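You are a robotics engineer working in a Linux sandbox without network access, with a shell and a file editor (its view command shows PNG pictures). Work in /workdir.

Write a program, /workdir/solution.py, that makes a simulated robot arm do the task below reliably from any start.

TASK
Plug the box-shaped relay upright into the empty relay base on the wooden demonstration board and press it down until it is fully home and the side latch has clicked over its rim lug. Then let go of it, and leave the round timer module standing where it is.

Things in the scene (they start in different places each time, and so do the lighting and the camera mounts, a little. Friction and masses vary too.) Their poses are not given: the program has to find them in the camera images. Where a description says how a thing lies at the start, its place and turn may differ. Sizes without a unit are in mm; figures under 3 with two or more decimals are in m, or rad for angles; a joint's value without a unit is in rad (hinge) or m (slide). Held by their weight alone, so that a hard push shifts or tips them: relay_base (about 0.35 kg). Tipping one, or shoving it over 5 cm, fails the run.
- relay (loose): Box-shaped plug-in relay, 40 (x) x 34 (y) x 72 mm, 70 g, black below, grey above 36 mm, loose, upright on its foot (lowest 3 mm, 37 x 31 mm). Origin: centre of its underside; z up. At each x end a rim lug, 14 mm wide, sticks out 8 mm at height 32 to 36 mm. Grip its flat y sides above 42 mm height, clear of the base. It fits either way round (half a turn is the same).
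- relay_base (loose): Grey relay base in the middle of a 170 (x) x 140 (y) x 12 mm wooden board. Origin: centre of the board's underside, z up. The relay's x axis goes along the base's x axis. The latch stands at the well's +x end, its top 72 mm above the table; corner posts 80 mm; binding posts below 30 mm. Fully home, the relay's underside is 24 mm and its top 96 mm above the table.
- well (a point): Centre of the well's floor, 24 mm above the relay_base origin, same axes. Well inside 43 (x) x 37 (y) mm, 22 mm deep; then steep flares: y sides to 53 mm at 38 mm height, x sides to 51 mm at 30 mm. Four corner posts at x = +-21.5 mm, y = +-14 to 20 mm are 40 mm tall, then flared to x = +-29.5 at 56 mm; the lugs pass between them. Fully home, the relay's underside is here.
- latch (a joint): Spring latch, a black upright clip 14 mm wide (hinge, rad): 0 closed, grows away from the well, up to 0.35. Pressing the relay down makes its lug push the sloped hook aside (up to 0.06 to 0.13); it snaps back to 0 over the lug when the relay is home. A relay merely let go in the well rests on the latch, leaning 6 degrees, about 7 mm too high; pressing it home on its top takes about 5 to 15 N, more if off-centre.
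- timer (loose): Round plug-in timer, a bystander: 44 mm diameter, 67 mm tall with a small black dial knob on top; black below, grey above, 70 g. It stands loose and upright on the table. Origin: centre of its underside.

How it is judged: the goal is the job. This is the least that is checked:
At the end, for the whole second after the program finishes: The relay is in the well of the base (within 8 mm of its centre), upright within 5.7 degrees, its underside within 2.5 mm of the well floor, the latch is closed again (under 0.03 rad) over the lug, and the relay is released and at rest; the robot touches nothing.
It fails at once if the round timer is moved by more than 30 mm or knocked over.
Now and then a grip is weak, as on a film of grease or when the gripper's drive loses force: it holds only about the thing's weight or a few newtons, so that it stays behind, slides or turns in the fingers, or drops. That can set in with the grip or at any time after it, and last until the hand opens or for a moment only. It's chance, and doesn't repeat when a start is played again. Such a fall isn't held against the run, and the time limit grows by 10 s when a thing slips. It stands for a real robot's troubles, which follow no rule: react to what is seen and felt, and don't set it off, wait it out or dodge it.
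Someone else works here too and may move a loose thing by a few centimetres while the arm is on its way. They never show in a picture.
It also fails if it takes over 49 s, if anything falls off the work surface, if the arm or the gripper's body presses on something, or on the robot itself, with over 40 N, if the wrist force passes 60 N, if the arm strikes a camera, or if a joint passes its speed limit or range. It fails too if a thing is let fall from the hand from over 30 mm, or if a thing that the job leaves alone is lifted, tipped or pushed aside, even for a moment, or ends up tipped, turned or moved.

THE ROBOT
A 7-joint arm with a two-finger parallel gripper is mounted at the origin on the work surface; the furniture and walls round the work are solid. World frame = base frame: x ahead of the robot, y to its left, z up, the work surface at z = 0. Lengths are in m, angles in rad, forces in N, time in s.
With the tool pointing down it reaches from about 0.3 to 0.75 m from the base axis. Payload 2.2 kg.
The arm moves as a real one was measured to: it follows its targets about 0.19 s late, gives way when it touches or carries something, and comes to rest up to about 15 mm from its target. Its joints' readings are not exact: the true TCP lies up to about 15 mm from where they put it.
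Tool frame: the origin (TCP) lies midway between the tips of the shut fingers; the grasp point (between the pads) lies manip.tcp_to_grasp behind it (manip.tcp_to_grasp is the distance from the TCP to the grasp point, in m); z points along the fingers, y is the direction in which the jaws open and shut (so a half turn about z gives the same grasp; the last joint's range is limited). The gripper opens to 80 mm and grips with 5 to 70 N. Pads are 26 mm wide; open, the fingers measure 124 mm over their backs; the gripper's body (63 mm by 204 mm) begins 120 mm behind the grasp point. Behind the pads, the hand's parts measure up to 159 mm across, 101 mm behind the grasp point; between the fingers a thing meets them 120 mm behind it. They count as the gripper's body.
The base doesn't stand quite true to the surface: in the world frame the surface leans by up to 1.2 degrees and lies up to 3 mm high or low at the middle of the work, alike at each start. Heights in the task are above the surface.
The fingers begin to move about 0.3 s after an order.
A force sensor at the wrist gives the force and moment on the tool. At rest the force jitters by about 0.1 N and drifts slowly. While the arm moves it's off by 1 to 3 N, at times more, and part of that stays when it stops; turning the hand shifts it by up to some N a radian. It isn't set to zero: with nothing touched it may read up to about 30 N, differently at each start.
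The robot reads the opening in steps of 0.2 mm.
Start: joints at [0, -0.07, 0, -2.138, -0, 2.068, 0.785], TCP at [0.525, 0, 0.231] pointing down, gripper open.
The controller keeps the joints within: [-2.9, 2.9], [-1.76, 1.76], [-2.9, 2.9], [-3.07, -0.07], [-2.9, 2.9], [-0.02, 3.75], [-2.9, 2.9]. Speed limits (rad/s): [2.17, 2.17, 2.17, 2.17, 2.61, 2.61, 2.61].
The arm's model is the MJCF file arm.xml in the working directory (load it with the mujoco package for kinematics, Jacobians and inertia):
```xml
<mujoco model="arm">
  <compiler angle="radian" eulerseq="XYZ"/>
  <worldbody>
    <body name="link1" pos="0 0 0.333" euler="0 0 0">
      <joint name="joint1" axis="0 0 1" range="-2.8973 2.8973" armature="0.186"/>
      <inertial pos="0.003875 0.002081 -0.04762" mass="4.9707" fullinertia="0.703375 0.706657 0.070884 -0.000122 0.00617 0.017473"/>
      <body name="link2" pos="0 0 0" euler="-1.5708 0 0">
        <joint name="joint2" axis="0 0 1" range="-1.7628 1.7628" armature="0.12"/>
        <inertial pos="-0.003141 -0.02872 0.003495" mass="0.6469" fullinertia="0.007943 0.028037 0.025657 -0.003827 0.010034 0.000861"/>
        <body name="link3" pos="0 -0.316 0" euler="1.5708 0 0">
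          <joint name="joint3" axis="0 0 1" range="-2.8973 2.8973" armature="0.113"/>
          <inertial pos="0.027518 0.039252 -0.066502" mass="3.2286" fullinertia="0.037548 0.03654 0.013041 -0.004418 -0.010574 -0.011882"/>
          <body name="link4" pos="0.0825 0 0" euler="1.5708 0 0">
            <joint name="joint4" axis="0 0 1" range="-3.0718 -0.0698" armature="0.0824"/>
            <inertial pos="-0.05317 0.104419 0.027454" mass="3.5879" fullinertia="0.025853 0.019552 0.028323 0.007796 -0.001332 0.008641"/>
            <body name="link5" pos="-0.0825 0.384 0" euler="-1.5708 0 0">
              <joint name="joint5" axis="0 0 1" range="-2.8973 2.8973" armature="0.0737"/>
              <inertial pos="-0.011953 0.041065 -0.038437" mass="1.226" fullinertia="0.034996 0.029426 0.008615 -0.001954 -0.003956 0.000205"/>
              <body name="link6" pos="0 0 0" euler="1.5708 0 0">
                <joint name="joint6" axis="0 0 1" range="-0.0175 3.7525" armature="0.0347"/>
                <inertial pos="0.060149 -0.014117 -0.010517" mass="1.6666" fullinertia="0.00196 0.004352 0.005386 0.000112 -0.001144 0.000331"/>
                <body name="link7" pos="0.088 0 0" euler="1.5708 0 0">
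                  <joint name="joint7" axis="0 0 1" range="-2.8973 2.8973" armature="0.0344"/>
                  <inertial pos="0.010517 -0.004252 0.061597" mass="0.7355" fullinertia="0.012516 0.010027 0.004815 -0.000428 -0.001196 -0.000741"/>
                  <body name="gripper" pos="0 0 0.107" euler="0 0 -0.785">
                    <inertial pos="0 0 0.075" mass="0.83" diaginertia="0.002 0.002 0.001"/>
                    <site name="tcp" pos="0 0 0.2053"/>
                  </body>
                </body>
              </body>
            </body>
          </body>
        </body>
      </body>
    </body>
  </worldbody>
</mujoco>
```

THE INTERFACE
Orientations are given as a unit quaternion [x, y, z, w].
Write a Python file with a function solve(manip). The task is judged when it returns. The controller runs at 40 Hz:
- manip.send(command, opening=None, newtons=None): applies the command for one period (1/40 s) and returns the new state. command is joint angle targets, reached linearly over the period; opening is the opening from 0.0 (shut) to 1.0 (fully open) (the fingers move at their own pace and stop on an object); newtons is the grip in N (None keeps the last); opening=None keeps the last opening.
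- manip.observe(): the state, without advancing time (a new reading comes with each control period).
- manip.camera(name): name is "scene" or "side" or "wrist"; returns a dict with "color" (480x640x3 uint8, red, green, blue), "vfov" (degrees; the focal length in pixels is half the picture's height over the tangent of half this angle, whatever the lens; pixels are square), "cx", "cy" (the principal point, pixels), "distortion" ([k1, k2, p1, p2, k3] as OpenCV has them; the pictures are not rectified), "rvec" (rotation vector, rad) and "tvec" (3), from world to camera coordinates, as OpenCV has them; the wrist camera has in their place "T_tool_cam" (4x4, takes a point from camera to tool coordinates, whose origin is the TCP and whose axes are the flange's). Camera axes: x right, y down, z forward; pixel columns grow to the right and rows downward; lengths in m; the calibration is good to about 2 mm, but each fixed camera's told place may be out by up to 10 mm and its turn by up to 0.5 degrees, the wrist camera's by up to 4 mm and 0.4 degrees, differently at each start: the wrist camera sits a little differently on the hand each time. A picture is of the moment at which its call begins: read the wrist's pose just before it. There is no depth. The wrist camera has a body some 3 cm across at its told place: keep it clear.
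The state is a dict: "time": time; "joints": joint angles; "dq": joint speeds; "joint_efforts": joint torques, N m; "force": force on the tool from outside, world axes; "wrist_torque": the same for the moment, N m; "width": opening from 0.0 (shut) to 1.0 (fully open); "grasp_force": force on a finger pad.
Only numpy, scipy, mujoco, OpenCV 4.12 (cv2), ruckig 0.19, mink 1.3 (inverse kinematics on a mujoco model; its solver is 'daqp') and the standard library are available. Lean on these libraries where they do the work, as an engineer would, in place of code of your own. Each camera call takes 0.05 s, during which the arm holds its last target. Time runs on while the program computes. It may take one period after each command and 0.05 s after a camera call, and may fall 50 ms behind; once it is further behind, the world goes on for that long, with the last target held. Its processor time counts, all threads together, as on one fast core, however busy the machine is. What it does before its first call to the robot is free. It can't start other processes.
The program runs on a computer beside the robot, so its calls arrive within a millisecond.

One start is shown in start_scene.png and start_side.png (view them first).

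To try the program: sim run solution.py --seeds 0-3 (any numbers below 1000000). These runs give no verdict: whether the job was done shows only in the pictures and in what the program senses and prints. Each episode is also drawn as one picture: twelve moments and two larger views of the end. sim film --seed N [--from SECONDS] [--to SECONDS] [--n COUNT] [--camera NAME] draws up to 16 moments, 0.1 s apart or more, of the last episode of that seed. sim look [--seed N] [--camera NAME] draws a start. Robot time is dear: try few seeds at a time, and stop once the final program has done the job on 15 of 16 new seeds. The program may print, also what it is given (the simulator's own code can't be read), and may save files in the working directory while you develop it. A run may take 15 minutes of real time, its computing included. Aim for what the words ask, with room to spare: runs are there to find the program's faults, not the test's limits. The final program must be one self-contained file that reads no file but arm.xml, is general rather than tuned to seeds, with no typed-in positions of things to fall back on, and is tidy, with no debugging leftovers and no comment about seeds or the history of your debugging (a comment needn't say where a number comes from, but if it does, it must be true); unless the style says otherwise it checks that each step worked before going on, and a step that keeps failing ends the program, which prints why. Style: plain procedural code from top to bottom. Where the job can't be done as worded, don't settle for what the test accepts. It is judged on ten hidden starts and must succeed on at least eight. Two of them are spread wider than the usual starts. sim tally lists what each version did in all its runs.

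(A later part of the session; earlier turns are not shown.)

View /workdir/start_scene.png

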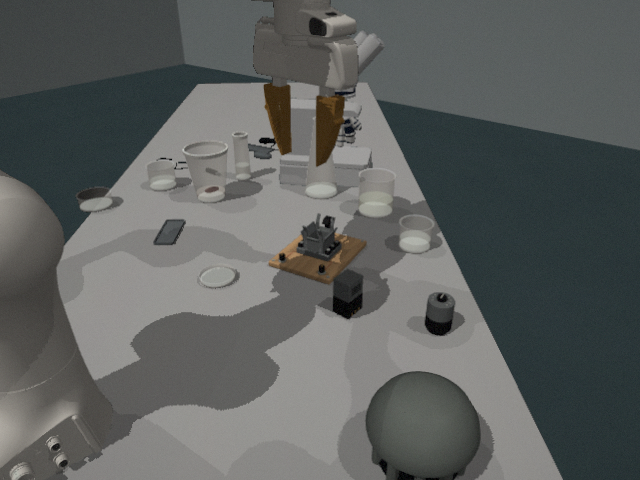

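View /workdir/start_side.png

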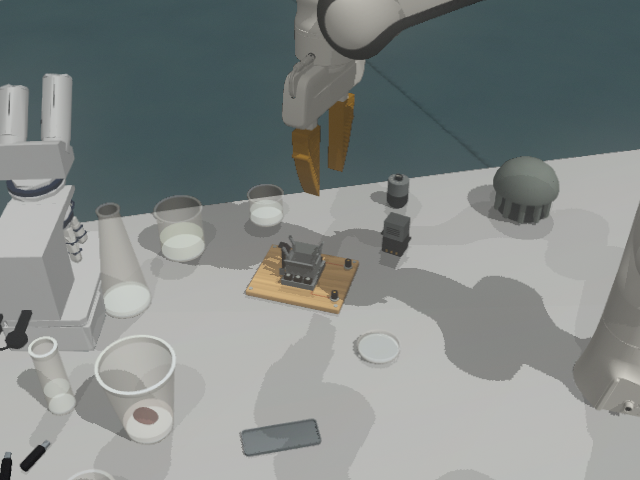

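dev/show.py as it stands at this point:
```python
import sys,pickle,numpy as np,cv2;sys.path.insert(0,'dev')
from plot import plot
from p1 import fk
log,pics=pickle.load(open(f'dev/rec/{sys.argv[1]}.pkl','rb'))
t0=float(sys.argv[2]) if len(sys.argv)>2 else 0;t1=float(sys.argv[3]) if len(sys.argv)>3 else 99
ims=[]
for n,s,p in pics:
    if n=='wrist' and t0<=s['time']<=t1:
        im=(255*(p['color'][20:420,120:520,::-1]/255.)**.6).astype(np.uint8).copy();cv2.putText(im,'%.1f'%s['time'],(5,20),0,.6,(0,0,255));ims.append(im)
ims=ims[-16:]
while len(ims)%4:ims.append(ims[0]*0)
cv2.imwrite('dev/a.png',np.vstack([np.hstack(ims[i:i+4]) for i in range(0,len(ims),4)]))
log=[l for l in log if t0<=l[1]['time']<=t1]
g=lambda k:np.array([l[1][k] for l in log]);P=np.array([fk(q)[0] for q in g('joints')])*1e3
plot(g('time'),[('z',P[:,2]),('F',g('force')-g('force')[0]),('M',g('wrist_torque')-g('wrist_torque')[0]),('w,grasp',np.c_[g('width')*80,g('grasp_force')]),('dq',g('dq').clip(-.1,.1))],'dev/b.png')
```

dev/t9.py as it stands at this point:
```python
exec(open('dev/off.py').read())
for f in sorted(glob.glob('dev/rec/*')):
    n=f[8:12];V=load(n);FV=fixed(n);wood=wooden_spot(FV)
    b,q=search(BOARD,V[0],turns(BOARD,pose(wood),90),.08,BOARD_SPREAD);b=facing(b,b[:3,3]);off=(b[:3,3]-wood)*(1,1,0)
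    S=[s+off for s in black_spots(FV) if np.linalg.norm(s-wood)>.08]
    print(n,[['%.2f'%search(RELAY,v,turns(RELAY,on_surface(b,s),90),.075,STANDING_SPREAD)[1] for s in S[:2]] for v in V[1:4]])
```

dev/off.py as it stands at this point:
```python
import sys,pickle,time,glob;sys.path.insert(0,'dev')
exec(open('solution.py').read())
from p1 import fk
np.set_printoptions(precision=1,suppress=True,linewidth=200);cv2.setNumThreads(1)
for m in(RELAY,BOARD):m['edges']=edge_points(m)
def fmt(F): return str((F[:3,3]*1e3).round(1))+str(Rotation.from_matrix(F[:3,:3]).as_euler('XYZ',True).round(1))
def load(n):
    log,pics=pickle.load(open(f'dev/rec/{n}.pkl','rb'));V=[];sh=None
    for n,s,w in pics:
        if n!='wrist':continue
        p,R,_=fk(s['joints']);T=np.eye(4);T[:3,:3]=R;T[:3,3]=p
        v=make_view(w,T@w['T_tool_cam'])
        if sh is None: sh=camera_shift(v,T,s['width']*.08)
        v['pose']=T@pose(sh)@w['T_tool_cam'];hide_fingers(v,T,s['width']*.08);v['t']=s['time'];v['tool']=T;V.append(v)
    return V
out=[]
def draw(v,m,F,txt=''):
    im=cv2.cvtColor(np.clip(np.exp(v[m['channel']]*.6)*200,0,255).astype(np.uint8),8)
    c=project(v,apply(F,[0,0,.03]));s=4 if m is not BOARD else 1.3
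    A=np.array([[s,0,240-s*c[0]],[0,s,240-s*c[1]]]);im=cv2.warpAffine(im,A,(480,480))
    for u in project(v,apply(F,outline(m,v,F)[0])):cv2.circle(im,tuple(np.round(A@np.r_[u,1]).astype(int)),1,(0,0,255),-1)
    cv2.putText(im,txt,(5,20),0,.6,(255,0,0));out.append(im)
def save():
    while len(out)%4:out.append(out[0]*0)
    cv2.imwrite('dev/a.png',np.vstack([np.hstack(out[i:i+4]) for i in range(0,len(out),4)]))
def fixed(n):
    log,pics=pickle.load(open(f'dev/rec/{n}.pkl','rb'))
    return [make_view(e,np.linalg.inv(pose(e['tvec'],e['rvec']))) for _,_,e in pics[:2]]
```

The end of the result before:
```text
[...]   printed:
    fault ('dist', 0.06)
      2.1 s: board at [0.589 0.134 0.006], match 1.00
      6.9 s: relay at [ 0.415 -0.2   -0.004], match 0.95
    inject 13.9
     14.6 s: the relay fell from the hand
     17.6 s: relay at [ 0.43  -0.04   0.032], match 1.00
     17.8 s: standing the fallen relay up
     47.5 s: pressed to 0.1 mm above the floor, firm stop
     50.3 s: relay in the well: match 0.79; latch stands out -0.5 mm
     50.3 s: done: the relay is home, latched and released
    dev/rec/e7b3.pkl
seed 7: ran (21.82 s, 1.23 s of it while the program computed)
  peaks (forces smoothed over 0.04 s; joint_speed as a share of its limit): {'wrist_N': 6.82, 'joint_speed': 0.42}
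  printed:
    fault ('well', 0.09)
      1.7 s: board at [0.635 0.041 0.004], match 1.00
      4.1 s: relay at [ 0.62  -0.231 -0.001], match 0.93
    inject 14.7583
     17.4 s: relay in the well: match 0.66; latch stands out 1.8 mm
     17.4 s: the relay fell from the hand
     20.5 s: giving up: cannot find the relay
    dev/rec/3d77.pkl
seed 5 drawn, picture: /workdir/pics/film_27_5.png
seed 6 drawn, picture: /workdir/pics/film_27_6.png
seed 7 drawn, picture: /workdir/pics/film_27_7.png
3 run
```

```bash
cd /workdir; python dev/show.py 3d77 13; cp dev/a.png dev/c.png; python dev/show.py e7b3 13
```

View /workdir/dev/c.png

View /workdir/dev/b.png

View /workdir/pics/film_27_6.png

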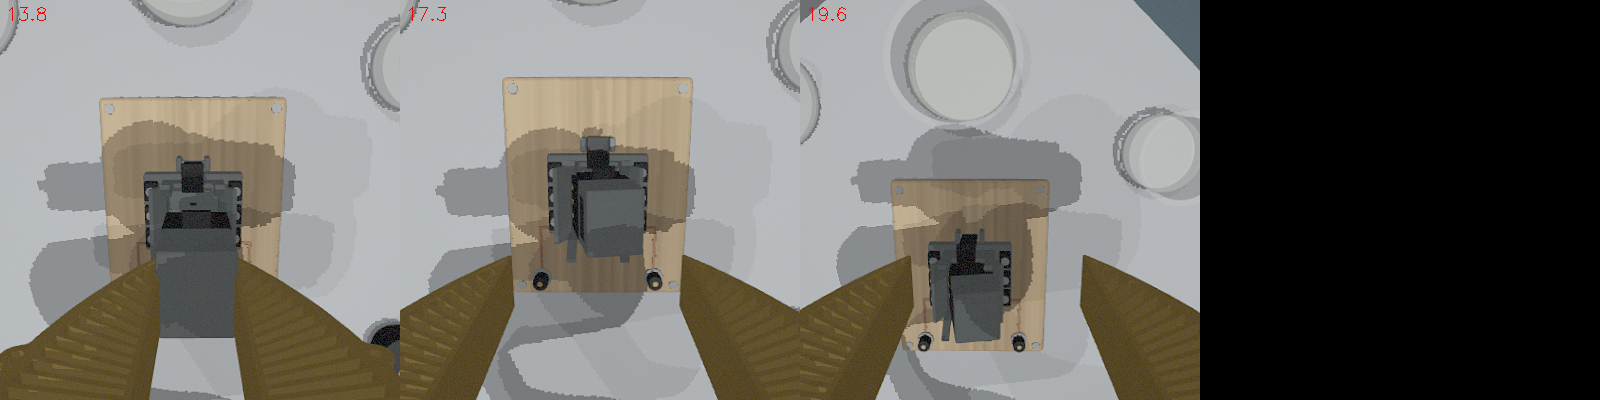

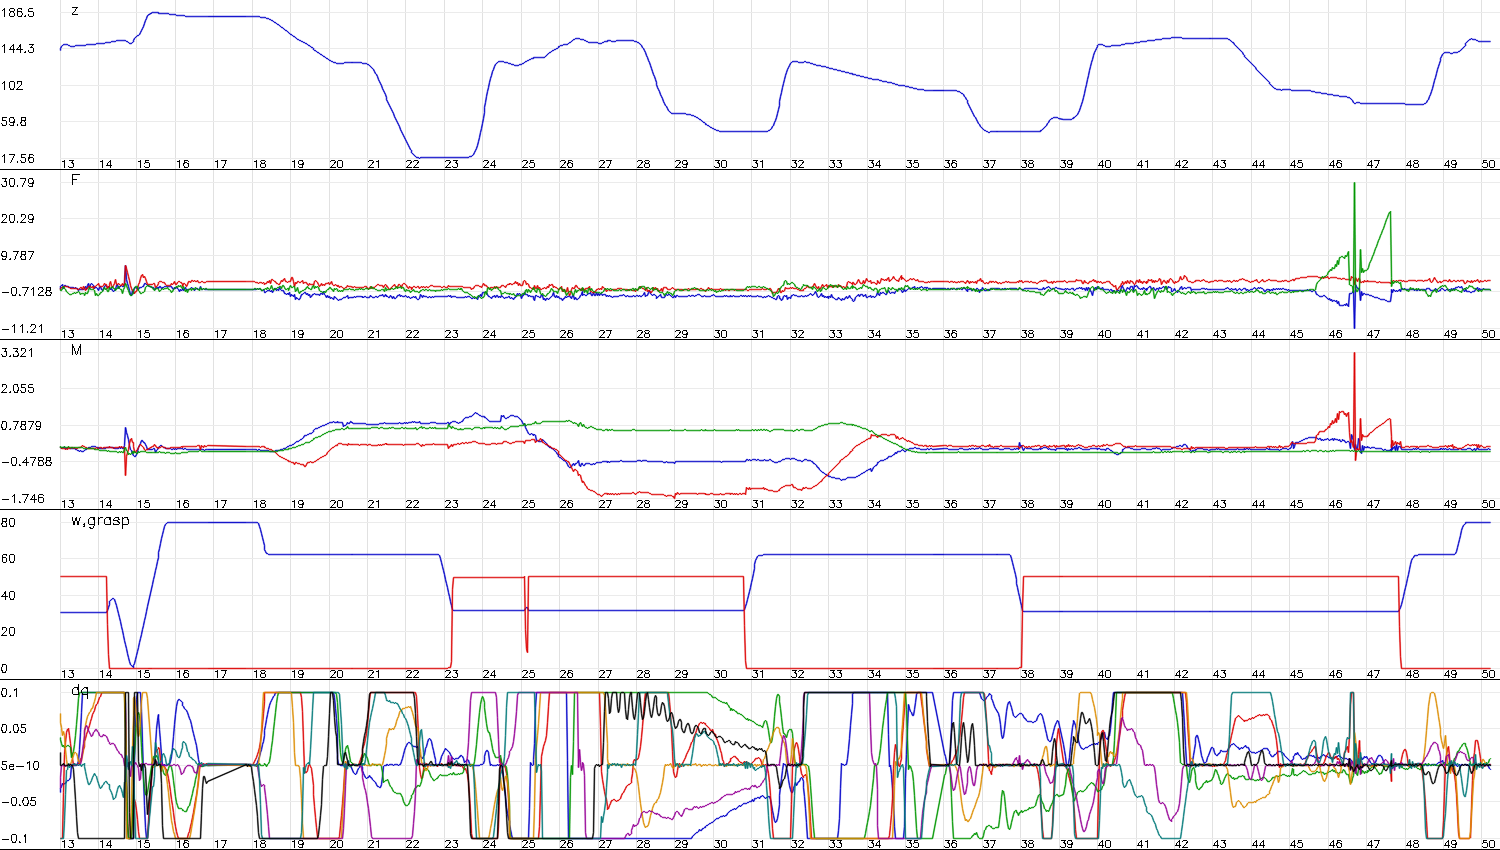

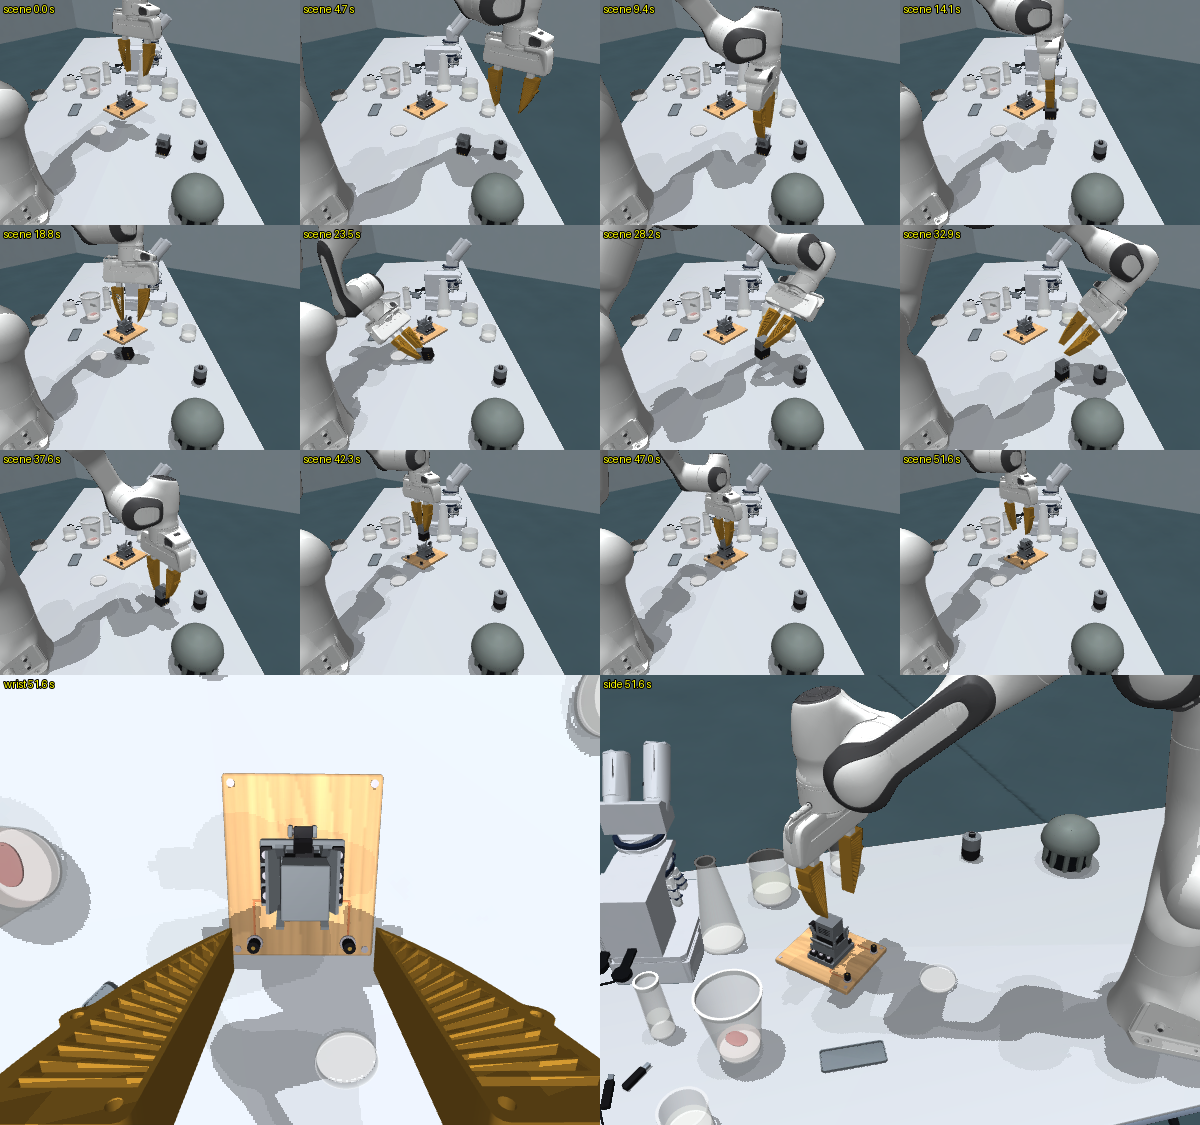

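```bash
cd /workdir; cat > dev/t11.py <<'E'
exec(open('dev/off.py').read())
for n,i in(('3d77',-2),('4e41',-2),('4e41',-1),('e7b3',-1),('f51f',-1),('bf77',8),('50ce',-1),('93b0',-1)):
    v=load(n)[i];b=v['tool']@DOWN@pose((.015,0,-.15));b,q=search(BOARD,v,turns(BOARD,b,8),.02,BOARD_SPREAD);t=time.time()
    G=[b@pose((0,0,h),(r,p,y)) for h in(.032,.046) for r in(-.2,0,.2) for p in(-.2,0,.2) for y in (-.15,0,.15)]
    M=PLUGGED_RELAY
    F,q=search(M,v,G,.012,FALLEN_SPREAD);F,q=refine(M,v,F,FALLEN_SPREAD);print(n,fmt(relative(b,F)),q,time.time()-t);draw(v,M,F,'%.2f'%q)
save()
E
python dev/t11.py; cp dev/a.png dev/c.png;  python dev/show.py 3d77 13
```

View /workdir/dev/c.png

```text
Traceback (most recent call last):
  File "/workdir/dev/t11.py", line 6, in <module>
    F,q=search(M,v,G,.012,FALLEN_SPREAD);F,q=refine(M,v,F,FALLEN_SPREAD);print(n,fmt(relative(b,F)),q,time.time()-t);draw(v,M,F,'%.2f'%q)
        ~~~~~~^^^^^^^^^^^^^^^^^^^^^^^^^^
  File "<string>", line 273, in search
  File "<string>", line 212, in outline
KeyError: 'edges'
```

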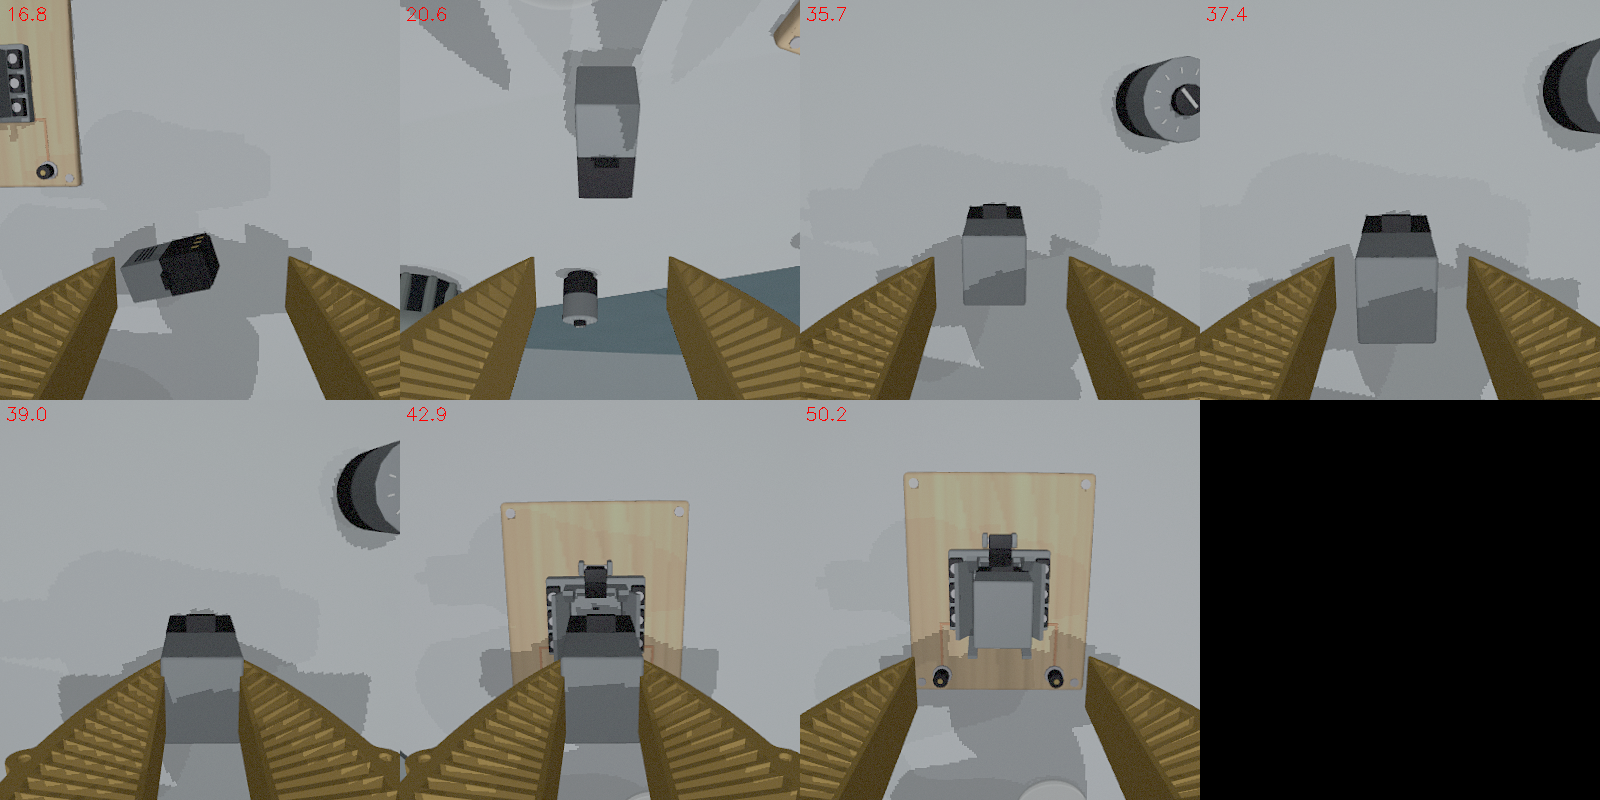

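```bash
cd /workdir; sed -i 's/in(RELAY,BOARD)/in(RELAY,BOARD,PLUGGED_RELAY)/' dev/off.py; python dev/t11.py
```

View /workdir/dev/a.png

View /workdir/dev/b.png

```text
3d77 [-2.3 -3.8 56.5][ 2.2  6.9 -1.8] 0.7639296187683284 0.15774798393249512
4e41 [ 1.4  2.7 25.1][ 3.3 -7.   0.5] 0.8700384122919333 0.16948199272155762
4e41 [ 0.7  2.8 21. ][ 3.1 -4.8  0.4] 0.8276797829036635 0.1483159065246582
e7b3 [-9.5  0.1 22.8][1.4 3.7 0.3] 0.7980769230769231 0.08457350730895996
f51f [-2.4  0.3 21.2][ 1.7 -5.5  0.5] 0.8636363636363636 0.15578341484069824
bf77 [-9.4  4.6 43. ][11.8 17.9  1.9] 0.5676435166599759 0.1110222339630127
50ce [-3.6 12.2 45.6][4.5 7.7 0.7] 0.44999999999999996 0.08948111534118652
93b0 [-10.7  -1.4  26.3][0.1 5.  0.3] 0.8199023199023199 0.08496785163879395
```

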